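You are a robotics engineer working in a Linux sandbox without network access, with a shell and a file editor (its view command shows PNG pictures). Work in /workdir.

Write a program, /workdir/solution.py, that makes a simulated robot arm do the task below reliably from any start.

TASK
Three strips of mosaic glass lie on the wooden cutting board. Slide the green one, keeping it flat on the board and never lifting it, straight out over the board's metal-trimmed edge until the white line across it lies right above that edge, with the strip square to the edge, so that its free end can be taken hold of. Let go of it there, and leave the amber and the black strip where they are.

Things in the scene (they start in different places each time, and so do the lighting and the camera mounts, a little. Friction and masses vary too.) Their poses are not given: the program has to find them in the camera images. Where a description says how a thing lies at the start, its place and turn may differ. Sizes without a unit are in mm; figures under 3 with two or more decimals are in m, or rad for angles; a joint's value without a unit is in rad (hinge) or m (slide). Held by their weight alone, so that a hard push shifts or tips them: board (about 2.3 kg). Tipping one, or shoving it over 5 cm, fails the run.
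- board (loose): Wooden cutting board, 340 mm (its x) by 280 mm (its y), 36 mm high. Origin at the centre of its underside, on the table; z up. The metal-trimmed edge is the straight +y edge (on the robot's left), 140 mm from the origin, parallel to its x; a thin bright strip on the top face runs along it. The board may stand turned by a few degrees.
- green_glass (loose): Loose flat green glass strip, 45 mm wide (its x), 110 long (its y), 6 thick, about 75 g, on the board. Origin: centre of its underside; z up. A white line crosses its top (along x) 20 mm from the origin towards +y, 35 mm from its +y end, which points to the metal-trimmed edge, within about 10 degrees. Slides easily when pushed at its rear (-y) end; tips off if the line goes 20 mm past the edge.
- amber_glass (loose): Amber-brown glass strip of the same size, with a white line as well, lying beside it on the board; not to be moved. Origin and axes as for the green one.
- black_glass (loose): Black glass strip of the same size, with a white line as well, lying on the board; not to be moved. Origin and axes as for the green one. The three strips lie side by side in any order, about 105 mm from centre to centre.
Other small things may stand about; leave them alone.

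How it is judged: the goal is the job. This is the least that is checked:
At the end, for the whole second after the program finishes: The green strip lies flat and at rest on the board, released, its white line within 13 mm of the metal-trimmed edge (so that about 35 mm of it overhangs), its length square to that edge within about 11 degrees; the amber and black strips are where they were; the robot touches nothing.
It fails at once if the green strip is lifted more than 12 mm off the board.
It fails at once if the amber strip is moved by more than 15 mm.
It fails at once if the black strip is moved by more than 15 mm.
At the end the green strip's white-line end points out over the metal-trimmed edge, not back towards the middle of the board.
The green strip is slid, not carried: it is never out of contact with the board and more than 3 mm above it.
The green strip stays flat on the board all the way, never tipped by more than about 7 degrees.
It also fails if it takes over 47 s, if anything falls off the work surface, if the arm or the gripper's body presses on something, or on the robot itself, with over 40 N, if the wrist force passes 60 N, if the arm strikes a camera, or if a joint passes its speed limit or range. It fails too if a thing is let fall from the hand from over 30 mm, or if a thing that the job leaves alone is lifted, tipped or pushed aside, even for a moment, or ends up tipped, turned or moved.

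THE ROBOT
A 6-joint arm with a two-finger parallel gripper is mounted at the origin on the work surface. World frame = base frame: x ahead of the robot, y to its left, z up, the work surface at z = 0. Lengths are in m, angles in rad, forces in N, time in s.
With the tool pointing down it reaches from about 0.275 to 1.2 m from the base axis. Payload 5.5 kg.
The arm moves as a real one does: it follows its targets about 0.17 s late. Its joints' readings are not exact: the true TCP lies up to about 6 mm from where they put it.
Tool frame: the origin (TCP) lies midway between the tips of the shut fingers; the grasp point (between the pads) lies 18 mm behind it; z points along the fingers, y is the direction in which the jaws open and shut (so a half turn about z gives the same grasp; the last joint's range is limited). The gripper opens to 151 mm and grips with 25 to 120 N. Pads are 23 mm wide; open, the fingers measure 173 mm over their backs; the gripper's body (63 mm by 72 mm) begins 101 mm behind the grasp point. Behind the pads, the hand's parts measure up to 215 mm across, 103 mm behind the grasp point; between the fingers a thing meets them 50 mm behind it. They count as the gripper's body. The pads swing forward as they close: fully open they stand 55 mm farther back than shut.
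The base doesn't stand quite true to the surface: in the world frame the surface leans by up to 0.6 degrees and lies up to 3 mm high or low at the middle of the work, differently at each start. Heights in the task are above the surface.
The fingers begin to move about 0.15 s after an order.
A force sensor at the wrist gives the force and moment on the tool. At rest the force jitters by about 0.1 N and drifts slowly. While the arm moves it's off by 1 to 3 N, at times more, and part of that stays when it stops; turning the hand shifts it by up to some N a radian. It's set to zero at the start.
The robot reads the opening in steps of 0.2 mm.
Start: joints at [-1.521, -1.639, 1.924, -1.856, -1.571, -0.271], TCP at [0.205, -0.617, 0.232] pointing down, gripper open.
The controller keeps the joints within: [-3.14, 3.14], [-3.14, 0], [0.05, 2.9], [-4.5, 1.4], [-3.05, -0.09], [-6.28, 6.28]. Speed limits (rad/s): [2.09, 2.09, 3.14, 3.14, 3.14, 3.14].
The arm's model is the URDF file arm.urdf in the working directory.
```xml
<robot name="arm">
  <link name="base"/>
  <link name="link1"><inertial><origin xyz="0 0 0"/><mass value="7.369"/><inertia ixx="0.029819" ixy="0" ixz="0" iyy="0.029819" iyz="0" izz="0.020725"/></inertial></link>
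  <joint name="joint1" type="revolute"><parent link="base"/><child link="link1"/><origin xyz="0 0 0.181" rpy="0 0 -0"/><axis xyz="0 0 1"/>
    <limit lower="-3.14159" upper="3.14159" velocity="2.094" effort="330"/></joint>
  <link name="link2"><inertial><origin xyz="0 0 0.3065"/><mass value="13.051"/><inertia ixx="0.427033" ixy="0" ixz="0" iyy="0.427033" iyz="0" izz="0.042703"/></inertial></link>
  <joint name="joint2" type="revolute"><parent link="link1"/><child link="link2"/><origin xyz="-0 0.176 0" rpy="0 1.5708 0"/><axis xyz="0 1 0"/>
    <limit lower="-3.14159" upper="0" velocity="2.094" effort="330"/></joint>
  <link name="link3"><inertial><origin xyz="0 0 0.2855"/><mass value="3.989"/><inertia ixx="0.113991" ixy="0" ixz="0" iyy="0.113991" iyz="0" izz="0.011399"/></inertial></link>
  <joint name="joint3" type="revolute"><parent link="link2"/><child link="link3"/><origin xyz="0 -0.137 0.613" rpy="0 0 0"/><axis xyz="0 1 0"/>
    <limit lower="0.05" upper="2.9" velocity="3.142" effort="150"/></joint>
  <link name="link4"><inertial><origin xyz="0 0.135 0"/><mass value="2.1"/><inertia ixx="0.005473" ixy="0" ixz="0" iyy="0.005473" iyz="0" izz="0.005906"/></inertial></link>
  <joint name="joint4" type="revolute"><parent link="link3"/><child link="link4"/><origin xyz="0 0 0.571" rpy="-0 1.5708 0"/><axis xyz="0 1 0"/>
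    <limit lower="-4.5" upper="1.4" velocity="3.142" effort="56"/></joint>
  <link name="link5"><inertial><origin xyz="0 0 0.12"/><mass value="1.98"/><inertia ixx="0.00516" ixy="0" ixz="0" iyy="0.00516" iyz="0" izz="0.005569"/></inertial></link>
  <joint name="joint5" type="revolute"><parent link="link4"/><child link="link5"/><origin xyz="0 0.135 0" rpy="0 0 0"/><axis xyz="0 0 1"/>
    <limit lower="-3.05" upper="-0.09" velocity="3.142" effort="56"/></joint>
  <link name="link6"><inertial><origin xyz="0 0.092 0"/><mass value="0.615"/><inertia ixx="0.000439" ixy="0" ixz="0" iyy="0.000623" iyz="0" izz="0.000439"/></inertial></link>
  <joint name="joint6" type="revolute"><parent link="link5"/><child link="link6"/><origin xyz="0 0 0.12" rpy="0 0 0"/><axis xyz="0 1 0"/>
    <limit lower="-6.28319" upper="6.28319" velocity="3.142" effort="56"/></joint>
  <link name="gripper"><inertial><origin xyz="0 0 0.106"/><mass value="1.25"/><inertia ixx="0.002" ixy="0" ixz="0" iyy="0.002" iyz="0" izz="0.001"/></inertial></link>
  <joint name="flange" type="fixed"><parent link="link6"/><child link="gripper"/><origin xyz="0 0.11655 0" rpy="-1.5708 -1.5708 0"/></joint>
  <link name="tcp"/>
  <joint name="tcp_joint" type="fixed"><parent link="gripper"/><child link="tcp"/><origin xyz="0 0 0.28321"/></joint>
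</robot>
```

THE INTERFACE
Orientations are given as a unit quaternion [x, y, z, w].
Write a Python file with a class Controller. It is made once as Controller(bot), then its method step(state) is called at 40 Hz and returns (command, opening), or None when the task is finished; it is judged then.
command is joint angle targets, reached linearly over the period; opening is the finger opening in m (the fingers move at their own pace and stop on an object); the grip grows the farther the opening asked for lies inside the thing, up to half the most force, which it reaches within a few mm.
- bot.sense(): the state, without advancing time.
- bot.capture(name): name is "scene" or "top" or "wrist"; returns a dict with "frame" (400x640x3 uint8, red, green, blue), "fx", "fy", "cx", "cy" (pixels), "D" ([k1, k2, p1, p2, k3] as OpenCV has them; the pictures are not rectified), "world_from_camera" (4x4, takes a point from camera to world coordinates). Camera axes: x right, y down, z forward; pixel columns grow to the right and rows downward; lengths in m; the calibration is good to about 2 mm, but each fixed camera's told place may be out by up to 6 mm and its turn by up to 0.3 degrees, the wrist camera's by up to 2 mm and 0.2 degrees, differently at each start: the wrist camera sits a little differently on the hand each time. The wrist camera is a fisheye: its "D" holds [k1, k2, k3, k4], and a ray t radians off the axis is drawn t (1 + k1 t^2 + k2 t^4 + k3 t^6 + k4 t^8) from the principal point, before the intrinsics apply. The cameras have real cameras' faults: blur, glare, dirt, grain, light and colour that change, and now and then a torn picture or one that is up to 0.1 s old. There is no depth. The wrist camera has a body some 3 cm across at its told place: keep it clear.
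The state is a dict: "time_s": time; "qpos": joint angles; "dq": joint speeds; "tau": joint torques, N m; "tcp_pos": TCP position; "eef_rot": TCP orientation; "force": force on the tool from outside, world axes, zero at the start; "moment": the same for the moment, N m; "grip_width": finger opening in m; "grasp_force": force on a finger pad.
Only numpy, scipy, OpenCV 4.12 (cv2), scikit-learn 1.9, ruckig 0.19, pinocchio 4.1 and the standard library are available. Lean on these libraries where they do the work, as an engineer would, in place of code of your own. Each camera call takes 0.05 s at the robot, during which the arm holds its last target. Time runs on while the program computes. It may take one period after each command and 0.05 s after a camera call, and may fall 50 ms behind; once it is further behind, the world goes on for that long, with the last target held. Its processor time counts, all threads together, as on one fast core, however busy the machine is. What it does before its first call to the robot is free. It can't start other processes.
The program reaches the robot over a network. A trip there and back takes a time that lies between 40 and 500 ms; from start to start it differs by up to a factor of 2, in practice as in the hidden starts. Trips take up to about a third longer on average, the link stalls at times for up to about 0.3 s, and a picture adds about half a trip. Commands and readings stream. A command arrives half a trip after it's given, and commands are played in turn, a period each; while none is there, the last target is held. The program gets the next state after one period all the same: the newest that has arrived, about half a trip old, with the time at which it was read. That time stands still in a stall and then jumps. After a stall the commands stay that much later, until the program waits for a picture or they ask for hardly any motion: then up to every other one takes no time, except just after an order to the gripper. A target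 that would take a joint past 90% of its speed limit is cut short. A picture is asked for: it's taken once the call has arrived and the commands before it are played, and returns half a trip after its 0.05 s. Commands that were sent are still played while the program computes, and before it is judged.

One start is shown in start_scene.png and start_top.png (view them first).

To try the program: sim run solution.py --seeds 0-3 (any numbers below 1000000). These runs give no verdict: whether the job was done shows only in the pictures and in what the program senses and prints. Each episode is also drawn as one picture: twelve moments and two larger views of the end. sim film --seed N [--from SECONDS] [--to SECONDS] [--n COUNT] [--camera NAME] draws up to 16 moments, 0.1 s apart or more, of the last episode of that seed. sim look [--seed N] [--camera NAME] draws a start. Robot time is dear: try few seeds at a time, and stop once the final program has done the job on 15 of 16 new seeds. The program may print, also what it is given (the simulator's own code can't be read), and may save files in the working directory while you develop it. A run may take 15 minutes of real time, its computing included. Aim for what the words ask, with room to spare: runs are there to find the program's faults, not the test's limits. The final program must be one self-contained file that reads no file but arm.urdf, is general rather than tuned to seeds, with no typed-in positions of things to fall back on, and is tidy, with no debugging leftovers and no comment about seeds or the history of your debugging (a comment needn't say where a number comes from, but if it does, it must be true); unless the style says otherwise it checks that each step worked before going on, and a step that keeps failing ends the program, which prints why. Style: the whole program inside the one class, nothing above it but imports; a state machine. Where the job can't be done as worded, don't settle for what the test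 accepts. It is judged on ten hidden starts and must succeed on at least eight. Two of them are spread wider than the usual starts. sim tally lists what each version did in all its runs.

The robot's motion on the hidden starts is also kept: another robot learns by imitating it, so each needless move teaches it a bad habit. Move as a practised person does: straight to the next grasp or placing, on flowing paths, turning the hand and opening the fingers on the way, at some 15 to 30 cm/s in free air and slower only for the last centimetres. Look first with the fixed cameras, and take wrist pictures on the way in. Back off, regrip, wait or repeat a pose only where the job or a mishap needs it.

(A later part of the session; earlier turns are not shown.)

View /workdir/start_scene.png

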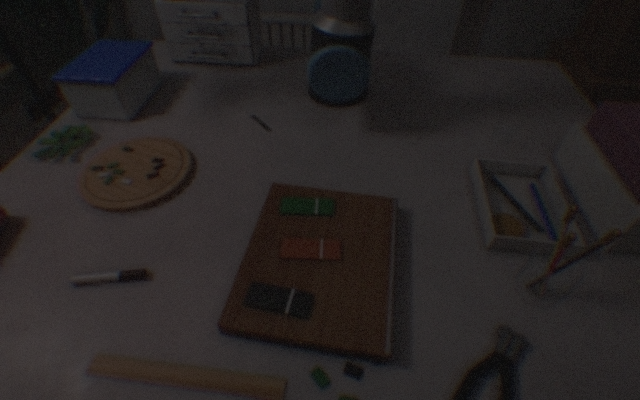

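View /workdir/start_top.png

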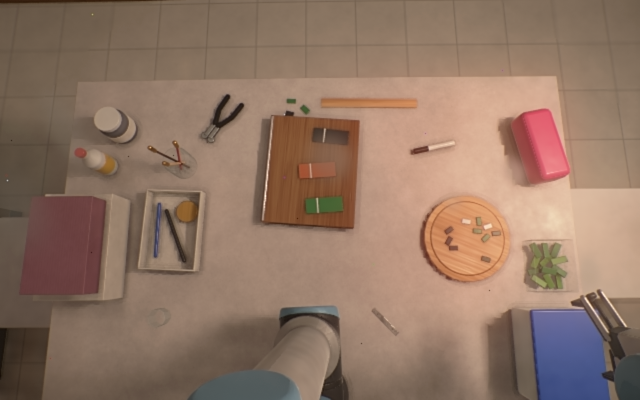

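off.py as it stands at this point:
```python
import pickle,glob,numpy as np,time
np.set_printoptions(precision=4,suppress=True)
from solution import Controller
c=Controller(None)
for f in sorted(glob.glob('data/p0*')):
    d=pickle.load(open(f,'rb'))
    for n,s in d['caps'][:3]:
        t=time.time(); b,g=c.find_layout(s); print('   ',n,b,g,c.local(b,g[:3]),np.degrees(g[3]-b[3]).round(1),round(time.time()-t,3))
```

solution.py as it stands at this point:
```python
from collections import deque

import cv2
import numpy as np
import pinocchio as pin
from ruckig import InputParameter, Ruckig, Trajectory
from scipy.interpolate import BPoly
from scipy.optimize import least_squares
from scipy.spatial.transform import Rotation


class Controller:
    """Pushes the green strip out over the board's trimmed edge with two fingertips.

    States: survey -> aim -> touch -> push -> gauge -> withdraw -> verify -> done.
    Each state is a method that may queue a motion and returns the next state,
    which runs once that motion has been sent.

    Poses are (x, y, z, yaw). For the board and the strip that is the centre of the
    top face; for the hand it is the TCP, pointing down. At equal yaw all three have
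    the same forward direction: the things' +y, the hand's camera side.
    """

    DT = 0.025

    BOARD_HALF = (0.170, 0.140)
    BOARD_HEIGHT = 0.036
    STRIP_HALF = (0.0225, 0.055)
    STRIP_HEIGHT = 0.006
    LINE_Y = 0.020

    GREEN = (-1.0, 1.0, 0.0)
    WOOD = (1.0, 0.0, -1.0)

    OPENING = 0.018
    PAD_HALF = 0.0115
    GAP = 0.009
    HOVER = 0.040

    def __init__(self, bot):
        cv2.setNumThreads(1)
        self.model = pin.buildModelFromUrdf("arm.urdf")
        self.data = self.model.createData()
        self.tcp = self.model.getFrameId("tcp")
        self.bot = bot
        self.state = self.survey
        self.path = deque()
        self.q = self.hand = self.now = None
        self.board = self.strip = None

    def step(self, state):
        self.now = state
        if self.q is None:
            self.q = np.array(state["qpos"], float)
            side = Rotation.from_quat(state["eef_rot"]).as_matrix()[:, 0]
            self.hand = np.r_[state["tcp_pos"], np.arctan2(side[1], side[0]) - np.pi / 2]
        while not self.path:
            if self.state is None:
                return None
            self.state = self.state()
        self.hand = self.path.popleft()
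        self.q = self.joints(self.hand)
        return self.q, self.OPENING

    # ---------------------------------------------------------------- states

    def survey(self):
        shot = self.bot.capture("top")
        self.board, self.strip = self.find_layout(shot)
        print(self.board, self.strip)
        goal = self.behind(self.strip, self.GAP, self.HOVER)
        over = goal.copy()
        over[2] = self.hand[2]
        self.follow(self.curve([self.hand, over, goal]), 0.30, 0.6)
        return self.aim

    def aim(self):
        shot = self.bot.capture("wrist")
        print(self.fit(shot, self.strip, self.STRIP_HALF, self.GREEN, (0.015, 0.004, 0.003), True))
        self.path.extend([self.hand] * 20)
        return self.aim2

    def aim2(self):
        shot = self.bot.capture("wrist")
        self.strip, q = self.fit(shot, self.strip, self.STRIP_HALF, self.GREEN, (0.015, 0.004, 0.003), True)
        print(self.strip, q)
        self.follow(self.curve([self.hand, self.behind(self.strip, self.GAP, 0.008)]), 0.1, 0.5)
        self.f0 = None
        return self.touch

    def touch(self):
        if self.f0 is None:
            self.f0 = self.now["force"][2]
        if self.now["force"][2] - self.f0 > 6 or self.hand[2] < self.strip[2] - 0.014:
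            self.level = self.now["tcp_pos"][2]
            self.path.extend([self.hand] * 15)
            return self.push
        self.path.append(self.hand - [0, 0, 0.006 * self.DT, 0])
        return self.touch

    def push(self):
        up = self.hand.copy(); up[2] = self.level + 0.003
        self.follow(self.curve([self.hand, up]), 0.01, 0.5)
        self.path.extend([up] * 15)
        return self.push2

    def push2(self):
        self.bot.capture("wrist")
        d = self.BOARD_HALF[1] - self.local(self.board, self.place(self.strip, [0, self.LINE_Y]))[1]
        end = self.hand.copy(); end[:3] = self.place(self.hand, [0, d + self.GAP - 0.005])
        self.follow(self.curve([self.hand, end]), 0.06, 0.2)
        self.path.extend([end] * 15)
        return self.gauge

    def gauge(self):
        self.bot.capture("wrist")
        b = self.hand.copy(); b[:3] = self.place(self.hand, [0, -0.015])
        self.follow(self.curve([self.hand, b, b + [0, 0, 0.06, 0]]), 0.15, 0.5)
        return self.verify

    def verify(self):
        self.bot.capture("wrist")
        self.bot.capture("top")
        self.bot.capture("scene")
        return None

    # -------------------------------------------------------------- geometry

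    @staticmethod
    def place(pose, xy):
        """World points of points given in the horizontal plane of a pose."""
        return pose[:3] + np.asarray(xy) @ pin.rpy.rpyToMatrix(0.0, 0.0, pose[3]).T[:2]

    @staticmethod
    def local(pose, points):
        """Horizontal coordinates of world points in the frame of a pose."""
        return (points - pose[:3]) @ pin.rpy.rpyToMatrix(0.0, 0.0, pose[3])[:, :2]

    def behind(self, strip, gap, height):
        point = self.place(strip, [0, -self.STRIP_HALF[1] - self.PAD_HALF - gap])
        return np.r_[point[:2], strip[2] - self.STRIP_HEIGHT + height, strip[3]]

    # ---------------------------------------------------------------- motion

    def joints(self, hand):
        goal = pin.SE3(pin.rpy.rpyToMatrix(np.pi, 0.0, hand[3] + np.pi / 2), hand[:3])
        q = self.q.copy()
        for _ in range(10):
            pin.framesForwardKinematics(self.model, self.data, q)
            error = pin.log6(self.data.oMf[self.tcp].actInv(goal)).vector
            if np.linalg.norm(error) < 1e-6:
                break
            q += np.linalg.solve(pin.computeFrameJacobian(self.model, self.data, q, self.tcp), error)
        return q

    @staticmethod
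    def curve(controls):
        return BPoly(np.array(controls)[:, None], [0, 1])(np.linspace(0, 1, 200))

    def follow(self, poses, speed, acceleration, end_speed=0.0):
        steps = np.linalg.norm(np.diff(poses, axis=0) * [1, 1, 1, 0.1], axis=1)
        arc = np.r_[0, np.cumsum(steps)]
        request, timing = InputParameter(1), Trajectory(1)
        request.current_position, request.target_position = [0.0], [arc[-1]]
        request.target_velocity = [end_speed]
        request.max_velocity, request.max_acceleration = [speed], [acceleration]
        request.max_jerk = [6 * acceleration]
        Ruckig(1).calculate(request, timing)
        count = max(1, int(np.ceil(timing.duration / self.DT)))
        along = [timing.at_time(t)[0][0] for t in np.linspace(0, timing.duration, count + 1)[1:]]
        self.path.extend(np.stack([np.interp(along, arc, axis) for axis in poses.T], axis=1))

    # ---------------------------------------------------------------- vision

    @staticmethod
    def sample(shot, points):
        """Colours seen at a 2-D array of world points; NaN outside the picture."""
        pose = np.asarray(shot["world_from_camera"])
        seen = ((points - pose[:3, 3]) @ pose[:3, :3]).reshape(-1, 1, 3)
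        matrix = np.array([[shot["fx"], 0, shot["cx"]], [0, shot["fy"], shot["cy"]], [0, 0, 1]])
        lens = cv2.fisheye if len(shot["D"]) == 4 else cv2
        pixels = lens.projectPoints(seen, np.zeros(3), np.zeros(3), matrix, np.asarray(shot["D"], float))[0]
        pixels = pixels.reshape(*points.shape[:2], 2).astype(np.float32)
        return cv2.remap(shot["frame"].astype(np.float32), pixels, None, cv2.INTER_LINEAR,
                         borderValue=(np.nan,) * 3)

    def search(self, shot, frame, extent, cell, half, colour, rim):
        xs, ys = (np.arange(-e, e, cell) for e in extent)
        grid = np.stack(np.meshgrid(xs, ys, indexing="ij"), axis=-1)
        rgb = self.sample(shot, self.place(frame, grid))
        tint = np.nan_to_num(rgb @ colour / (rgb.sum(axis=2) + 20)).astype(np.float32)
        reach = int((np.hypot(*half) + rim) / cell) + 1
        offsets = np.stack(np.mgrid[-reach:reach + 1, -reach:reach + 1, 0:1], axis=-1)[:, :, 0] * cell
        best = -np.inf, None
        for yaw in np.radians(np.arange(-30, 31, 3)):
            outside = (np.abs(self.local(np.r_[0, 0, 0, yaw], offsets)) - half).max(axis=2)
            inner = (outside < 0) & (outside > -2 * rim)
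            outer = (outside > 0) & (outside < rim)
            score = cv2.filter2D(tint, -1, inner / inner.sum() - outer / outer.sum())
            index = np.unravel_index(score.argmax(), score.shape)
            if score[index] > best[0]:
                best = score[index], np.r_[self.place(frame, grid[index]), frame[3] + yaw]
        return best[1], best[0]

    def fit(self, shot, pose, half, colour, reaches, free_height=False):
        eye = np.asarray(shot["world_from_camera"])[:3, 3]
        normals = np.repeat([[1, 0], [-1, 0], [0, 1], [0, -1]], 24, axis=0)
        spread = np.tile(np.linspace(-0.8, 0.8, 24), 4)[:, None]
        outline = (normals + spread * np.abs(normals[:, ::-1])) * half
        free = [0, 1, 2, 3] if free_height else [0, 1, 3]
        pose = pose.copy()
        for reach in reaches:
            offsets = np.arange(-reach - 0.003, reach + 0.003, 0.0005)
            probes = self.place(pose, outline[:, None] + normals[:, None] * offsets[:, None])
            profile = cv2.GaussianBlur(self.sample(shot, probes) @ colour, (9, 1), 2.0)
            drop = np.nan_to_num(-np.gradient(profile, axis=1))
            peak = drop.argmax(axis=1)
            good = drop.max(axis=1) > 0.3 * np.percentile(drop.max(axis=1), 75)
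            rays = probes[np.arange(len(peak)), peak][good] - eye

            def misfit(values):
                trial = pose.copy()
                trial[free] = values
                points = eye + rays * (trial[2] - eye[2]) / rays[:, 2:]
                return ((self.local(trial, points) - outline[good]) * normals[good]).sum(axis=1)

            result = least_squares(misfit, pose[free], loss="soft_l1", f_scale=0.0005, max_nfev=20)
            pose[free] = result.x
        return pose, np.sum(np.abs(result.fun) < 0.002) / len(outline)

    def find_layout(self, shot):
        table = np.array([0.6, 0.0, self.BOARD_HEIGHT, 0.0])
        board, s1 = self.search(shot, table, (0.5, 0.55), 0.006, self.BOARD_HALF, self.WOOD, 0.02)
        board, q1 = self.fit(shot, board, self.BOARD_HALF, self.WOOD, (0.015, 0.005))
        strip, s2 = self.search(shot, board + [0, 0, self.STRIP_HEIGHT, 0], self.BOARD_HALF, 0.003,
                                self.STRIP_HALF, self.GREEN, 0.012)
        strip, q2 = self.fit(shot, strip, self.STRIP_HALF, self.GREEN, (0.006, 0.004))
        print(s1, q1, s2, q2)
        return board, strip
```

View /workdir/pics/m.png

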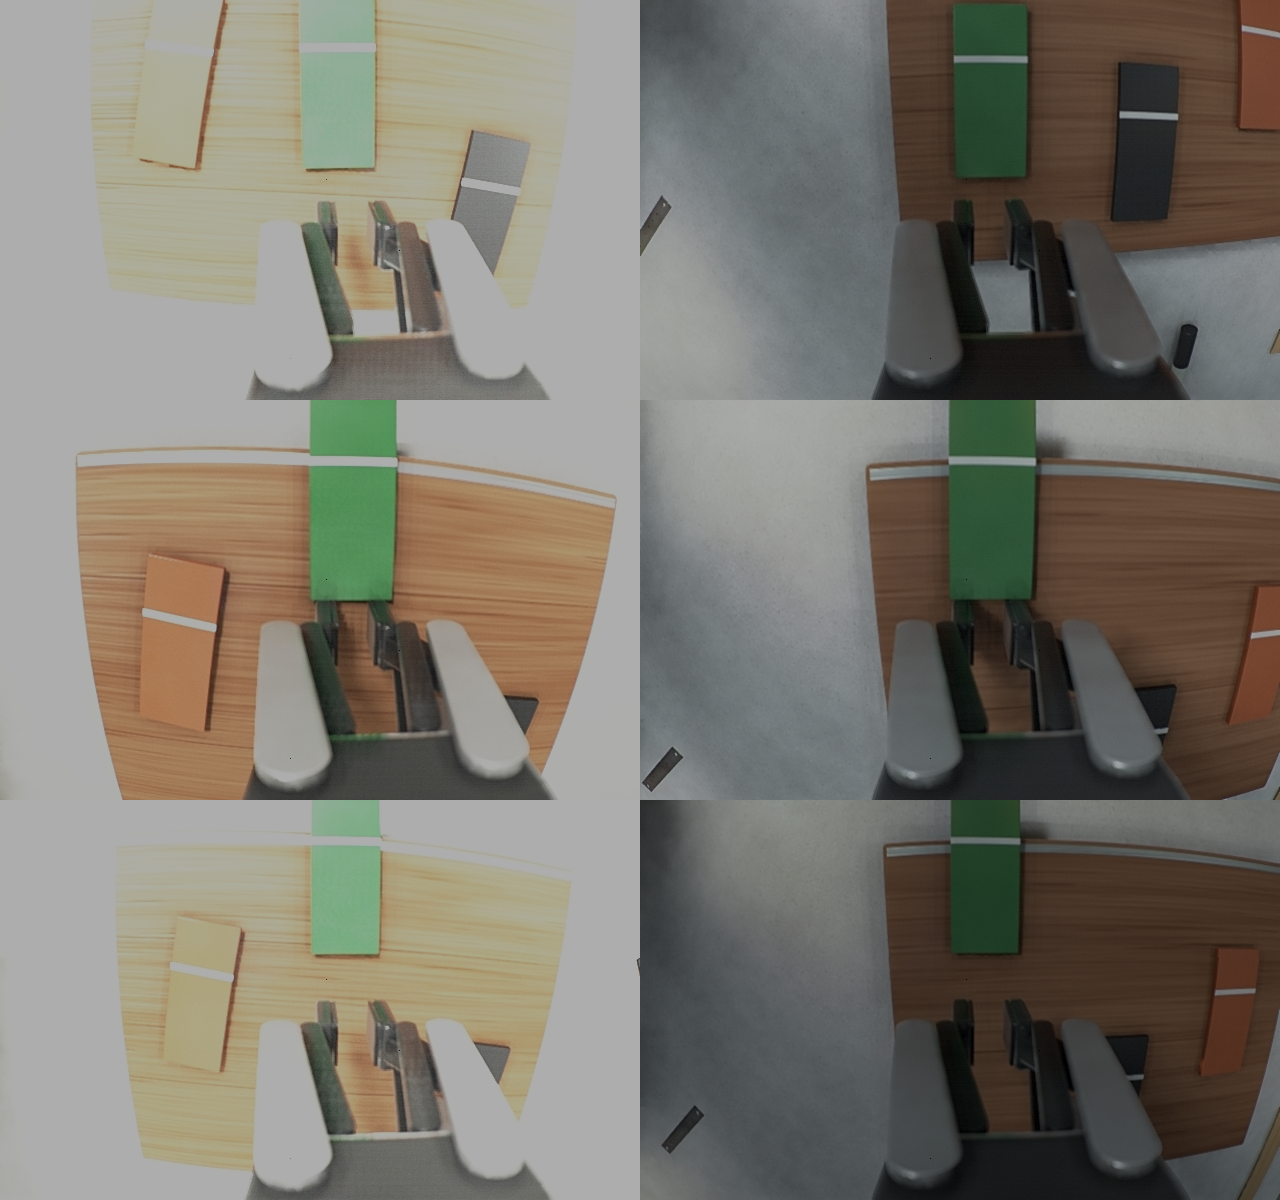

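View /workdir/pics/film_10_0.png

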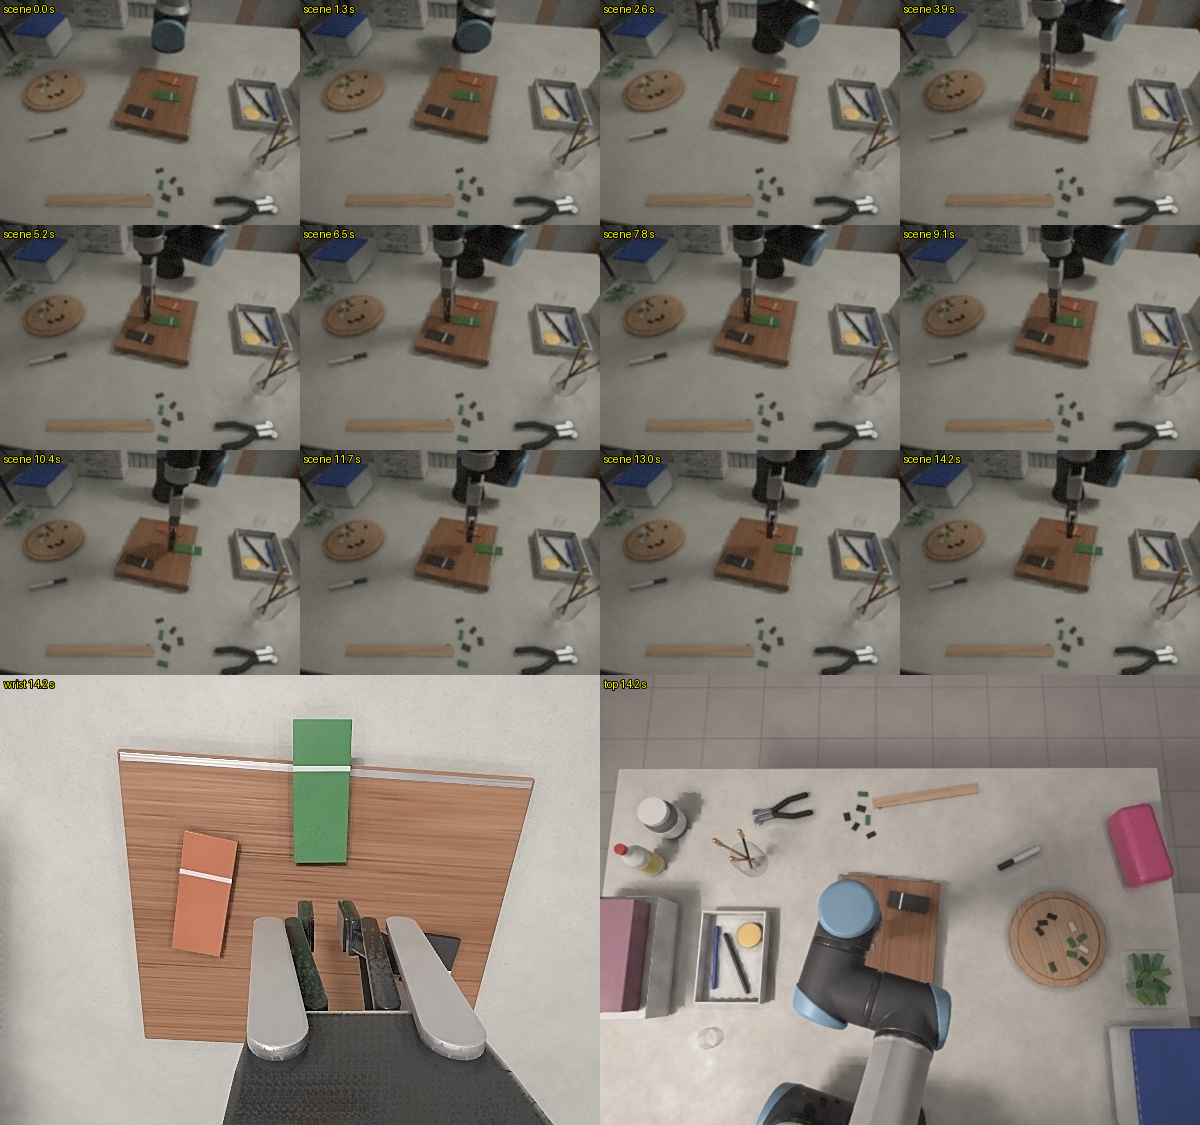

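```bash
cd /workdir; cat > an.py <<'E'
import pickle,glob,numpy as np,cv2
np.set_printoptions(precision=4,suppress=True,linewidth=170)
from solution import Controller
c=Controller(None)
ims=[]
for f in sorted(glob.glob('data/r_*'))[-2:]:
    d=pickle.load(open(f,'rb'))
    n,shot,st,nm=[x for x in d['caps'] if x[3]=='gauge'][0]
    hand=[h for s,h,nm in d['st'] if nm=='gauge'][-1]
    g=np.r_[c.place(hand,[0,0.0665])[:2],d['strip'][2],hand[3]]
    g,q=c.fit(shot,g,c.STRIP_HALF,c.GREEN,(0.008,0.003)); print(c.local(hand,g[:3]),g[3]-hand[3],q)
    ys=np.arange(0.0,0.04,0.0005); xs=np.arange(-0.015,0.015,0.001)
    p=c.sample(shot,c.place(g,np.stack(np.meshgrid(xs,ys,indexing='ij'),-1))).mean(0)
    print('line',np.c_[ys*1e3,p][32:50].round(1).T)
    b=d['board'].copy(); b[:2]+=(d['strip'][:2]-c.find_layout(d['caps'][0][1])[1][:2]); b[2]=d['strip'][2]-0.006
    b[3]+=d['strip'][3]-c.find_layout(d['caps'][0][1])[1][3]
    x0=c.local(b,g[:3])[0]
    ys=np.arange(0.122,0.148,0.0005); xs=x0+np.arange(0.035,0.05,0.001)
    p=c.sample(shot,c.place(b,np.stack(np.meshgrid(xs,ys,indexing='ij'),-1))).mean(0)
    print('edge',np.c_[ys*1e3,p].round(1).T)
for f in sorted(glob.glob('data/p0*')):
    d=pickle.load(open(f,'rb')); shot=d['caps'][0][1]
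    b,g=c.find_layout(shot); o=[]
    for ax,sg in((0,1),(0,-1),(1,1),(1,-1)):
        t=np.arange(-0.02,0.02,0.0005); u=np.linspace(-.1,.1,50)
        G=np.stack(np.meshgrid(u,sg*(t+c.BOARD_HALF[ax]),indexing='ij'),-1)
        if ax==0:G=G[...,::-1]
        p=c.sample(shot,c.place(b,G)).mean(0)@c.WOOD
        mid=(p[:15].mean()+p[-15:].mean())/2
        o.append(t[np.argmax(p<mid)]*1e3)
    print('sides',np.array(o))
E
python3 an.py
```

```text
[0.001  0.0668] -0.0008003724559230811 0.7291666666666666
line [[ 16.   16.5  17.   17.5  18.   18.5  19.   19.5  20.   20.5  21.   21.5  22.   22.5  23.   23.5  24.   24.5]
 [ 83.7  84.7  88.  106.5 148.3 168.9 171.9 172.9 173.  173.  173.  172.2 170.6 157.1 113.4  90.1  86.1  85.4]
 [144.2 141.3 136.9 143.7 169.1 173.  173.  173.  173.  173.  173.  173.  173.  171.4 147.5 137.  141.4 145.1]
 [ 90.4  91.8  95.2 113.  153.1 171.8 173.  173.  173.  173.  172.8 171.3 169.7 156.9 114.4  92.7  90.3  90.6]]
0.13297725 0.625 0.1903346 1.0
0.13297725 0.625 0.1903346 1.0
edge [[122.  122.5 123.  123.5 124.  124.5 125.  125.5 126.  126.5 127.  127.5 128.  128.5 129.  129.5 130.  130.5 131.  131.5 132.  132.5 133.  133.5 134.  134.5 135.
  135.5 136.  136.5 137.  137.5 138.  138.5 139.  139.5 140.  140.5 141.  141.5 142.  142.5 143.  143.5 144.  144.5 145.  145.5 146.  146.5 147.  147.5]
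 [160.3 161.2 160.2 159.4 159.8 162.2 164.2 164.4 163.8 165.  167.  168.3 167.1 165.7 165.5 165.1 162.8 158.4 153.3 158.8 169.4 172.9 172.9 171.9 170.9 170.3 170.1
  170.1 170.8 172.2 173.  171.2 163.6 158.  159.7 159.6 164.1 170.7 173.  173.  172.7 172.2 172.  171.8 171.7 171.8 171.9 172.2 172.4 172.5 172.2 172.2]
 [118.8 120.3 119.9 119.7 120.8 124.2 127.  128.  128.3 130.2 132.7 134.4 133.1 131.4 130.7 130.1 128.5 126.7 126.3 138.2 156.5 167.7 170.6 170.7 170.6 170.3 170.
  169.9 169.8 169.6 167.8 160.6 146.3 135.7 134.8 136.  144.5 158.3 168.3 170.5 170.5 171.1 171.4 171.4 171.3 171.4 171.6 171.9 172.  172.  171.8 171.8]
 [ 85.2  86.4  85.7  85.3  86.2  89.3  91.8  92.5  92.6  94.3  96.6  98.1  96.8  94.8  94.5  94.9  95.8  98.  103.7 122.4 146.9 162.8 168.6 169.8 169.9 169.8 169.7
  169.1 167.9 165.5 159.7 146.4 125.7 109.9 106.9 109.7 123.  142.7 158.2 164.6 167.  168.3 168.9 169.1 169.1 169.2 169.5 169.7 169.9 170.  169.7 169.8]]
[0.0009 0.0671] 0.004557370130737523 0.75
line [[ 16.   16.5  17.   17.5  18.   18.5  19.   19.5  20.   20.5  21.   21.5  22.   22.5  23.   23.5  24.   24.5]
 [ 49.7  49.8  50.3  59.8  85.8 115.3 135.8 142.3 141.6 141.7 142.6 140.3 123.3  94.4  61.5  50.6  50.6  50.5]
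 [ 86.9  85.4  82.6  87.  107.2 131.1 147.4 151.5 149.6 149.6 151.5 152.1 139.  115.6  88.6  82.8  86.2  87.8]
 [ 55.8  56.7  58.4  69.1  95.8 125.8 146.1 152.2 150.8 150.2 150.3 147.2 129.1  99.3  66.   55.   55.3  55.4]]
0.1615305 0.3541666666666667 0.21580312 1.0
0.1615305 0.3541666666666667 0.21580312 1.0
edge [[122.  122.5 123.  123.5 124.  124.5 125.  125.5 126.  126.5 127.  127.5 128.  128.5 129.  129.5 130.  130.5 131.  131.5 132.  132.5 133.  133.5 134.  134.5 135.
  135.5 136.  136.5 137.  137.5 138.  138.5 139.  139.5 140.  140.5 141.  141.5 142.  142.5 143.  143.5 144.  144.5 145.  145.5 146.  146.5 147.  147.5]
 [ 92.9  90.6  90.5  93.2  96.6  98.3  98.6  98.4  97.6  96.8  96.   95.6  95.6  95.2  94.4  94.   94.3  95.1  95.5  96.1  95.4  93.9  92.   90.4  89.1  87.5  85.2
   86.   93.8 103.9 107.5 105.8 106.  108.2 107.7 106.6 107.9 110.  108.7 102.7  96.   91.4  93.6  95.2  97.2 100.4 104.3 105.3 103.5 100.9  99.6  98.5]
 [ 68.4  66.   66.2  68.7  72.   73.5  73.5  73.1  72.5  71.5  70.8  70.6  70.5  70.2  69.5  69.1  69.4  70.2  70.5  70.8  69.7  68.3  66.4  65.1  64.6  64.5  65.6
   71.7  85.9 102.2 111.3 112.9 114.6 117.3 116.8 115.6 116.1 116.5 112.1 101.2  88.   77.   74.1  73.8  76.8  83.4  92.1  97.9 100.   99.6  99.6  98.8]
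 [ 51.7  49.6  49.8  52.3  55.4  56.7  56.5  55.9  55.1  54.3  53.6  53.6  53.7  53.5  52.8  52.4  52.7  53.4  53.6  53.9  52.9  51.5  49.9  48.9  49.3  50.8  54.3
   63.4  80.9 100.1 110.7 113.4 115.5 118.1 117.4 115.8 115.5 114.7 108.1  94.1  77.4  63.3  58.5  57.9  62.2  71.5  83.4  92.   95.8  96.5  96.6  95.8]]
0.1615305 0.3541666666666667 0.21580312 1.0
sides [-1.  -1.5 -4.5 -6. ]
0.1869141 0.4583333333333333 0.26143667 1.0
sides [-1.  -0.5 -5.5 -5. ]
0.13297725 0.625 0.1903346 1.0
sides [-1.  -0.5 -8.5 -1. ]
0.13887407 0.46875 0.20492256 1.0
sides [-1.  -0.5 -6.  -5.5]
0.13791992 0.15625 0.21296561 1.0
sides [-1.5 -2.  -5.5 -5.5]
0.15611707 0.3645833333333333 0.23921715 1.0
sides [-1.5 -1.  -5.5 -6. ]
0.19246571 0.4583333333333333 0.24303259 1.0
sides [-1.  -1.  -4.5 -5. ]
0.14392784 0.3854166666666667 0.18811397 0.9791666666666666
sides [-1. -1. -6. -6.]
```

```bash
cd /workdir; cat > solution.py <<'E'
from collections import deque

import cv2
import numpy as np
import pinocchio as pin
from ruckig import InputParameter, Ruckig, Trajectory
from scipy.interpolate import BPoly
from scipy.optimize import least_squares
from scipy.spatial.transform import Rotation


class Controller:
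    """Pushes the green strip out over the board's trimmed edge with two fingertips.

    survey -> aim -> touch -> push -> gauge -> withdraw -> verify

    Each state is a method that may queue a motion and returns the next state, which
    runs once that motion has been sent. After a mishap the hand backs off and the job
    starts again from the survey.

    Poses are (x, y, z, yaw). For the board and the strip that is the centre of the top
    face; for the hand it is the TCP, pointing down. In all three, +y is forward: towards
    the trimmed edge, the white-line end and the wrist camera's side.
    """

    DT = 0.025

    BOARD_HALF = (0.170, 0.140)
    BOARD_HEIGHT = 0.036
    STRIP_HALF = (0.0225, 0.055)
    STRIP_HEIGHT = 0.006
    LINE_Y = 0.020

    # Colour boundaries: (middle x, middle y, outward normal x, normal y, half length).
    TRIM_EDGES = ((0, 0.1317, 0, 1, 0.155),)
    BOARD_EDGES = TRIM_EDGES + ((0, -0.140, 0, -1, 0.155),
                                (0.170, 0, 1, 0, 0.12), (-0.170, 0, -1, 0, 0.12))
    STRIP_EDGES = ((0.0225, 0, 1, 0, 0.050), (-0.0225, 0, -1, 0, 0.050),
                   (0, 0.055, 0, 1, 0.018), (0, -0.055, 0, -1, 0.018),
                   (0, 0.018, 0, 1, 0.018), (0, 0.022, 0, -1, 0.018))
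    # RGB weights whose sum drops across those boundaries.
    WOOD = (1.0, 0.0, -1.0)
    GREEN = (-1.0, 0.65, 0.35)

    OPENING = 0.018      # puts one fingertip near each rear corner of the strip
    PAD_HALF = 0.0115
    GAP = 0.007          # from the fingertips to the strip while coming down
    HOVER = 0.040        # fingertip heights above the board: for wrist pictures,
    FEEL = 0.004         # where the feeling for the board begins,
    SKIM = 0.0025        # and while pushing
    LEAD = 0.0013        # how far the target may run below the hand; bounds the touch force
    PIVOT_Y = 0.030      # point of the strip that is steered without side slip
    MIN_RADIUS = 0.20    # of the curve on which the strip is squared
    FORCE_LIMIT = 12.0

    NUDGE_OVER = 0.0025  # a line short of the edge by more than this is pushed on
    LINE_TOLERANCE = 0.006
    SQUARE_TOLERANCE = np.radians(4)
    MAX_ATTEMPTS = 3
    MAX_PICTURES = 4
    MAX_NUDGES = 2

    def __init__(self, bot):
        cv2.setNumThreads(1)
        self.model = pin.buildModelFromUrdf("arm.urdf")
        self.data = self.model.createData()
        self.tcp = self.model.getFrameId("tcp")
        self.bot = bot
        self.state = self.survey
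        self.path = deque()
        self.now = self.q = self.hand = self.home = None
        self.board = self.strip = None
        self.rest_force = None
        self.guard_above = np.inf
        self.attempts = self.nudges = self.waited = 0

    def step(self, state):
        self.now = state
        if self.q is None:
            self.q = np.array(state["qpos"], float)
            forward = Rotation.from_quat(state["eef_rot"]).as_matrix()[:, 0]
            yaw = np.arctan2(forward[1], forward[0]) - np.pi / 2
            self.hand = self.home = np.r_[state["tcp_pos"], yaw]
        if state["tcp_pos"][2] > self.guard_above and np.linalg.norm(self.load()) > self.FORCE_LIMIT:
            self.state = self.mishap("the fingers met something hard")
        while not self.path:
            if self.state is None:
                return None
            self.state = self.state()
        self.hand = self.path.popleft()
        self.q = self.joints(self.hand)
        return self.q, self.OPENING

    # ---------------------------------------------------------------- states

    def survey(self):
        """Find the board and the strip with a fixed camera; fly to above the strip's rear."""
        for camera in ("top", "scene") * self.MAX_PICTURES:
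            if self.find_layout(self.bot.capture(camera)):
                break
        else:
            return self.finish("Stopped: the fixed cameras do not show the green strip on the board.")
        hover = self.behind(self.strip, self.GAP, self.HOVER)
        above = np.r_[hover[:2], self.home[2], hover[3]]
        self.follow(self.curve(self.hand, above, (above + hover) / 2, hover), 0.30, 0.7)
        return self.aim

    def aim(self):
        """Locate the strip from the hand; come down behind it."""
        if self.arriving(0.006):
            return self.aim
        for _ in range(self.MAX_PICTURES):
            strip = self.fit_strip(self.bot.capture("wrist"), self.strip, 0.020, free_height=True)
            if strip is not None and abs(strip[2] - self.strip[2]) < 0.015:
                break
        else:
            return self.mishap("the wrist camera does not show the green strip")
        self.board[:3] += strip[:3] - self.strip[:3]
        self.strip = strip
        self.rest_force = np.array(self.bot.sense()["force"])
        self.guard_above = self.board[2] + self.FEEL + self.LEAD
        low = self.behind(strip, self.GAP, self.FEEL)
        self.follow(self.curve(self.hand, low + [0, 0, 0.015, 0], low), 0.15, 0.6)
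        return self.touch

    def touch(self):
        """Feel for the board: the cameras give its height too coarsely for so thin a strip."""
        height = self.now["tcp_pos"][2]
        if self.now["grasp_force"] > 0.8 or self.load()[2] > 6.0:
            if height > self.board[2] + self.FEEL + self.LEAD:
                return self.mishap("the fingers landed on something above the board")
            self.guard_above = height + self.SKIM / 2
            self.nudges = 0
            self.path.extend([np.r_[self.hand[:2], height + self.SKIM, self.hand[3]]] * 2)
            return self.push
        if height < self.board[2] - 0.008:
            return self.mishap("the fingers did not find the board")
        target = self.hand.copy()
        target[2] = min(target[2], height - self.LEAD)
        self.path.append(target)
        return self.touch

    def push(self):
        """Slide the strip until its line is over the edge, squaring it on the way."""
        strips = self.slide()
        hands = np.array([self.hand] + [self.behind(strip, 0.0, 0.0) for strip in strips])
        hands[:, 2] = self.hand[2]
        self.strip = strips[-1]
        self.follow(hands, 0.10, 0.25)
        return self.gauge

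    def gauge(self):
        """Check the line against the edge before letting go."""
        if self.arriving(0.001):
            return self.gauge
        if not self.measure():
            return self.withdraw
        if self.shortfall(self.strip) > self.NUDGE_OVER and self.nudges < self.MAX_NUDGES:
            self.nudges += 1
            ahead = np.r_[self.place(self.hand, [0, self.shortfall(self.strip)]), self.hand[3]]
            self.strip[:3] += ahead[:3] - self.hand[:3]
            self.follow(self.curve(self.hand, ahead), 0.05, 0.25)
            return self.gauge
        return self.withdraw

    def withdraw(self):
        """Leave the strip backwards, so that the pads cannot drag its rear end up."""
        self.guard_above = np.inf
        back = np.r_[self.place(self.hand, [0, -0.014]), self.hand[3]]
        self.follow(self.curve(self.hand, back, back + [0, 0, self.HOVER + 0.01, 0]), 0.20, 0.6)
        return self.verify

    def verify(self):
        """Check that the released strip lies as asked."""
        if self.arriving(0.002):
            return self.verify
        if not self.measure() and not self.find_layout(self.bot.capture("scene")):
            return self.mishap("the strip is not seen at the edge")
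        short, skew = self.shortfall(self.strip), self.strip[3] - self.board[3]
        result = f"line {-1000 * short:+.1f} mm past the edge, {np.degrees(skew):+.1f} degrees from square"
        if short > self.LINE_TOLERANCE:
            return self.mishap(result)
        if short < -self.LINE_TOLERANCE or abs(skew) > self.SQUARE_TOLERANCE:
            return self.finish(f"Stopped: {result}, which pushing on cannot mend.")
        return self.finish(f"Done: {result}.")

    def mishap(self, reason):
        """Rise clear; unless the attempts are used up, get out of the cameras' way."""
        self.path.clear()
        self.guard_above = np.inf
        self.attempts += 1
        back = np.r_[self.place(self.hand, [0, -0.005]), self.hand[3]] + [0, 0, 0.02, 0]
        above = np.r_[back[:2], self.home[2], back[3]]
        if self.attempts >= self.MAX_ATTEMPTS:
            self.follow(self.curve(self.hand, back, (back + above) / 2), 0.20, 0.7)
            return self.finish(f"Stopped after {self.attempts} attempts: {reason}.")
        print(f"Starting again: {reason}.")
        self.follow(self.curve(self.hand, back, above, above, self.home), 0.30, 0.7)
        return self.survey

    @staticmethod
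    def finish(message):
        print(message)
        return None

    # -------------------------------------------------------------- geometry

    @staticmethod
    def place(pose, xy):
        """World points of points given in the horizontal plane of a pose."""
        return pose[:3] + np.asarray(xy) @ pin.rpy.rpyToMatrix(0.0, 0.0, pose[3]).T[:2]

    @staticmethod
    def local(pose, points):
        """Horizontal coordinates of world points in the frame of a pose."""
        return (points - pose[:3]) @ pin.rpy.rpyToMatrix(0.0, 0.0, pose[3])[:, :2]

    def behind(self, strip, gap, height):
        """Hand pose with the fingertips a gap behind the strip and a height above the board."""
        point = self.place(strip, [0, -self.STRIP_HALF[1] - self.PAD_HALF - gap])
        return np.r_[point[:2], self.board[2] + height, strip[3]]

    def shortfall(self, strip):
        """How far the white line is from reaching the edge."""
        return self.BOARD_HALF[1] - self.local(self.board, self.place(strip, [0, self.LINE_Y]))[1]

    def slide(self):
        """Strip poses from where it lies to the edge, turning square along a gentle curve."""
        stride = 0.0005
        strip = self.strip.copy()
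        skew = strip[3] - self.board[3]
        turn_length = max(0.75 * self.shortfall(strip), 1.5 * abs(skew) * self.MIN_RADIUS, stride)
        strips = [strip]
        while self.shortfall(strip) > stride / 2:
            share = min(1.0, len(strips) * stride / turn_length)
            yaw = self.strip[3] - skew * share ** 2 * (3 - 2 * share)
            pivot = np.r_[self.place(strip, [0, self.PIVOT_Y + stride]), yaw]
            strip = np.r_[self.place(pivot, [0, -self.PIVOT_Y]), yaw]
            strips.append(strip)
        return strips

    # ---------------------------------------------------------------- motion

    def load(self):
        """Wrist force relative to its reading above the strip."""
        return np.asarray(self.now["force"]) - self.rest_force

    def arriving(self, tolerance):
        """Hold the target for one more period while the arm lags, for a second at most."""
        lag = np.linalg.norm(self.now["tcp_pos"] - self.hand[:3])
        self.waited = self.waited + 1 if lag > tolerance and self.waited * self.DT < 1.0 else 0
        if self.waited:
            self.path.append(self.hand)
        return self.waited > 0

    def joints(self, hand):
        """Inverse kinematics by Newton steps from the last joint targets."""
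        goal = pin.SE3(pin.rpy.rpyToMatrix(np.pi, 0.0, hand[3] + np.pi / 2), hand[:3])
        q = self.q.copy()
        for _ in range(10):
            pin.framesForwardKinematics(self.model, self.data, q)
            error = pin.log6(self.data.oMf[self.tcp].actInv(goal)).vector
            if np.linalg.norm(error) < 1e-6:
                break
            q += np.linalg.solve(pin.computeFrameJacobian(self.model, self.data, q, self.tcp), error)
        return q

    @staticmethod
    def curve(*controls):
        """Poses along a Bezier curve."""
        return BPoly(np.array(controls)[:, None], [0, 1])(np.linspace(0, 1, 200))

    def follow(self, poses, speed, acceleration):
        """Queue a jerk-limited motion through hand poses; a radian counts as 0.1 m."""
        steps = np.linalg.norm(np.diff(poses, axis=0) * [1, 1, 1, 0.1], axis=1)
        arc = np.r_[0, np.cumsum(steps)]
        request, timing = InputParameter(1), Trajectory(1)
        request.current_position, request.target_position = [0.0], [arc[-1]]
        request.max_velocity, request.max_acceleration = [speed], [acceleration]
        request.max_jerk = [8 * acceleration]
        Ruckig(1).calculate(request, timing)
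        times = np.linspace(0, timing.duration, int(timing.duration / self.DT) + 2)[1:]
        along = [timing.at_time(t)[0][0] for t in times]
        self.path.extend(np.stack([np.interp(along, arc, axis) for axis in poses.T], axis=1))

    # ---------------------------------------------------------------- vision

    def find_layout(self, shot):
        """Set the board's and the strip's pose from a fixed camera's picture, if it shows both."""
        def brown(rgb):
            return (rgb[..., 0] - rgb[..., 2]) / (rgb.sum(axis=-1) + 0.2)

        def green(rgb):
            excess = rgb[..., 1] - np.maximum(rgb[..., 0], rgb[..., 2])
            return np.clip(excess / (rgb.sum(axis=-1) + 0.2), -0.01, 0.1)

        workspace = np.array([0.65, 0.0, self.BOARD_HEIGHT, 0.0])
        board, _ = self.search(shot, workspace, (0.5, 0.55), 0.006, self.BOARD_HALF, 0.02, brown)
        board, support = self.fit(shot, board, self.BOARD_EDGES, self.WOOD, 0.018, 0.002)
        if support < 0.4:
            return False
        strip, contrast = self.search(shot, board + [0, 0, self.STRIP_HEIGHT, 0], (0.2, 0.2), 0.003,
                                      self.STRIP_HALF, 0.012, green)
        strip = self.fit_strip(shot, strip, 0.006) if contrast > 0.02 else None
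        if strip is None:
            return False
        self.board, self.strip = board, strip
        return True

    def measure(self):
        """Update the strip and the trimmed edge from a wrist picture, if one shows both."""
        for _ in range(self.MAX_PICTURES):
            shot = self.bot.capture("wrist")
            strip = self.fit_strip(shot, self.strip, 0.012)
            board, support = self.fit(shot, self.board, self.TRIM_EDGES, self.WOOD, 0.015, 0.002)
            if strip is not None and support > 0.35:
                self.board, self.strip = board, strip
                return True
        return False

    def fit_strip(self, shot, guess, reach, free_height=False):
        """The green strip's pose near a guess, or None."""
        pose, support = self.fit(shot, guess, self.STRIP_EDGES, self.GREEN, reach, 0.001, free_height)
        return pose if support > 0.55 else None

    def search(self, shot, frame, extent, cell, half, rim, tint):
        """Pose and contrast of the rectangle in a frame's plane that stands out most in a tint."""
        grid = np.stack(np.meshgrid(*(np.arange(-e, e, cell) for e in extent), indexing="ij"), axis=-1)
        grey = np.median(shot["frame"][::4, ::4], axis=(0, 1)) + 1
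        image = np.nan_to_num(tint(self.sample(shot, self.place(frame, grid)) / grey)).astype(np.float32)
        size = int((np.hypot(*half) + rim) / cell) + 1
        offsets = np.moveaxis(np.mgrid[-size:size + 1, -size:size + 1, 0:1][..., 0], 0, -1) * cell
        candidates = []
        for yaw in np.radians(np.arange(-30, 31, 3)):
            beyond = (np.abs(self.local(np.r_[0, 0, 0, yaw], offsets)) - half).max(axis=2)
            inner = (beyond < 0) & (beyond > -2 * rim)
            outer = (beyond > 0) & (beyond < rim)
            score = cv2.filter2D(image, -1, inner / inner.sum() - outer / outer.sum())
            index = np.unravel_index(score.argmax(), score.shape)
            candidates.append((np.r_[self.place(frame, grid[index]), frame[3] + yaw], score[index]))
        return max(candidates, key=lambda candidate: candidate[1])

    def fit(self, shot, guess, edges, colour, reach, blur, free_height=False):
        """Move a pose until its edges lie on colour boundaries within reach of the guess.

        Returns the pose and the share of the edge points that the picture bears out.
        """
        count, pitch = 24, 0.0005
        rows = np.repeat(edges, count, axis=0)
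        normals = rows[:, 2:4]
        spread = np.tile(np.linspace(-1, 1, count), len(edges)) * rows[:, 4]
        outline = rows[:, :2] + spread[:, None] * normals[:, ::-1]
        eye = np.asarray(shot["world_from_camera"])[:3, 3]
        pixel = np.linalg.norm(guess[:3] - eye) / shot["fx"]
        free = [0, 1, 2, 3] if free_height else [0, 1, 3]
        pose = guess.copy()

        def misfit(values, rays, chosen):
            trial = guess.copy()
            trial[free] = values
            points = eye + rays * (trial[2] - eye[2]) / rays[:, 2:]
            across = ((self.local(trial, points) - outline[chosen]) * normals[chosen]).sum(axis=1)
            # The weak pull to the guess holds whatever the visible edges leave open.
            return np.r_[across, 0.01 * (values - guess[free])]

        for span in (reach + blur, reach / 2 + blur, 0.005 + blur):
            offsets = np.arange(-span, span, pitch)
            probes = self.place(pose, outline[:, None] + normals[:, None] * offsets[:, None])
            profiles = cv2.GaussianBlur(self.sample(shot, probes) @ colour,
                                        (2 * int(2 * blur / pitch) + 1, 1), blur / pitch)
            drops = np.nan_to_num(-np.gradient(profiles, axis=1))
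            strength = drops.max(axis=1)
            chosen = strength > 0.2 * np.percentile(strength, 75)
            rays = probes[chosen, drops[chosen].argmax(axis=1)] - eye
            result = least_squares(misfit, pose[free], args=(rays, chosen), loss="soft_l1",
                                   f_scale=pixel / 2, max_nfev=15)
            pose[free] = result.x
        return pose, np.sum(np.abs(result.fun[:len(rays)]) < 0.0005 + 0.8 * pixel) / len(outline)

    @staticmethod
    def sample(shot, points):
        """Colours seen at a 2-D array of world points; NaN outside the picture."""
        pose = np.asarray(shot["world_from_camera"])
        seen = ((points - pose[:3, 3]) @ pose[:3, :3]).reshape(-1, 1, 3)
        matrix = np.array([[shot["fx"], 0, shot["cx"]], [0, shot["fy"], shot["cy"]], [0, 0, 1]])
        lens = cv2.fisheye if len(shot["D"]) == 4 else cv2
        pixels, _ = lens.projectPoints(seen, np.zeros(3), np.zeros(3), matrix, np.asarray(shot["D"], float))
        pixels = pixels.reshape(*points.shape[:2], 2).astype(np.float32)
        return cv2.remap(shot["frame"].astype(np.float32), pixels, None, cv2.INTER_LINEAR,
                         borderValue=(np.nan,) * 3)
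E
cat > off.py <<'E'
import pickle,glob,numpy as np,time
np.set_printoptions(precision=4,suppress=True,linewidth=170)
from solution import Controller
class C(Controller):
    def fit(s,*a,**k):
        r=super().fit(*a,**k); s.q_.append(round(r[1],2)); return r
    def search(s,*a,**k):
        r=super().search(*a,**k); s.q_.append('c%.3f'%r[1]); return r
c=C(None)
for f in sorted(glob.glob('data/p0*')):
    d=pickle.load(open(f,'rb'))
    for n,s in d['caps'][:2]:
        c.q_=[];t=time.time(); ok=c.find_layout(s); b,g=c.board,c.strip; print(n,ok,*c.q_,b,g,round(c.shortfall(g)*1e3,1),np.degrees(g[3]-b[3]).round(1),round(time.time()-t,3))
for f in sorted(glob.glob('data/r_*'))[:2]:
    d=pickle.load(open(f,'rb')); c.find_layout(d['caps'][0][1])
    for k in (1,2):
        c.q_=[];t=time.time();g=c.fit_strip(d['caps'][k][1],c.strip,0.02,True);print(g,c.q_,time.time()-t)
    c.board[:3]+=g[:3]-c.strip[:3]; c.strip=g; 
    c.strip=np.r_[c.place(g,[0,c.shortfall(g)-0.005]),g[3]]
    for k in (4,5):
        class B: capture=lambda s,n:d['caps'][k][1]
        c.bot=B(); c.q_=[]; print(c.measure(),c.q_,c.shortfall(c.strip),np.degrees(c.strip[3]-c.board[3]))
    c.q_=[];print('scene',c.find_layout(d['caps'][-1][1]),c.q_,c.shortfall(c.strip),np.degrees(c.strip[3]-c.board[3]))
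E
OMP_NUM_THREADS=1 python3 off.py
```

```text
top True c0.154 1.0 c0.097 0.79 [ 0.6154 -0.0337  0.036   0.0881] [ 0.5127 -0.0648  0.042   0.0622] 142.0 -1.5 0.115
scene False c0.124 0.18 [ 0.6154 -0.0337  0.036   0.0881] [ 0.5127 -0.0648  0.042   0.0622] 142.0 -1.5 0.066
top True c0.191 1.0 c0.097 0.87 [ 0.5664 -0.1296  0.036  -0.0822] [ 0.5653 -0.1305  0.042  -0.2189] 121.2 -7.8 0.097
scene True c0.159 0.54 c0.096 0.72 [ 0.5754 -0.1242  0.036  -0.071 ] [ 0.5647 -0.1262  0.042  -0.2163] 122.9 -8.3 0.098
top True c0.132 1.0 c0.093 0.75 [ 0.4682  0.0137  0.036  -0.0995] [ 0.4708  0.0382  0.042  -0.0357] 95.4 3.7 0.106
scene True c0.125 0.96 c0.091 0.67 [ 0.4558  0.0103  0.036  -0.0999] [ 0.4549  0.0364  0.042  -0.0265] 94.2 4.2 0.096
top True c0.136 1.0 c0.095 0.76 [ 0.4672 -0.0287  0.036   0.0152] [ 0.5716 -0.0336  0.042  -0.0814] 126.5 -5.5 0.098
scene True c0.127 0.55 c0.095 0.7 [ 0.4883 -0.0222  0.036   0.0211] [ 0.5775 -0.0287  0.042  -0.0804] 128.6 -5.8 0.095
top True c0.134 1.0 c0.095 0.81 [ 0.5654 -0.0444  0.036  -0.0471] [ 0.5638 -0.0144  0.042  -0.189 ] 90.3 -8.1 0.099
scene False c0.147 0.44 c0.093 0.54 [ 0.5654 -0.0444  0.036  -0.0471] [ 0.5638 -0.0144  0.042  -0.189 ] 90.3 -8.1 0.098
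top True c0.156 0.99 c0.098 0.82 [ 0.6741  0.0621  0.036  -0.0899] [ 0.5704  0.0461  0.042  -0.1838] 145.3 -5.4 0.106
scene True c0.095 0.56 c0.050 0.6 [ 0.6757  0.0624  0.036  -0.0773] [ 0.5684  0.0469  0.042  -0.1888] 143.8 -6.4 0.099
top True c0.190 1.0 c0.097 0.86 [ 0.4964  0.0089  0.036  -0.0218] [ 0.4969 -0.0401  0.042  -0.0708] 169.0 -2.8 0.103
scene True c0.100 0.41 c0.054 0.6 [ 0.5027  0.0094  0.036  -0.008 ] [ 0.5002 -0.0379  0.042  -0.0774] 167.4 -4.0 0.098
top True c0.144 1.0 c0.094 0.78 [ 0.5703  0.0328  0.036  -0.0528] [0.6727 0.0082 0.042  0.0462] 139.2 5.7 0.097
scene False c0.088 0.46 c0.076 0.5 [ 0.5703  0.0328  0.036  -0.0528] [0.6727 0.0082 0.042  0.0462] 139.2 5.7 0.096
[ 0.4655  0.0396  0.0414 -0.0197] [np.float64(0.79)] 0.009463310241699219
[ 0.4655  0.039   0.0426 -0.0197] [np.float64(0.65)] 0.009450912475585938
True [np.float64(0.72), np.float64(0.88)] 0.004122115939327847 3.5224622819762286
True [np.float64(0.61), np.float64(0.88)] 0.003674448570418598 3.6110971064753405
scene True ['c0.114', np.float64(0.81), 'c0.085', np.float64(0.57)] 0.001296706043909246 4.183654483466693
[ 0.516  -0.0706  0.0389  0.0718] [np.float64(0.97)] 0.010872364044189453
[ 0.5161 -0.0708  0.0381  0.0724] [np.float64(1.0)] 0.01013946533203125
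True [np.float64(0.83), np.float64(0.67)] 0.000629151629820468 -1.5640419161943384
True [np.float64(0.8), np.float64(0.83)] 0.0005469974244671771 -1.5565633882475698
scene False ['c0.123', np.float64(0.15)] 0.0005469974244671771 -1.5565633882475698
```

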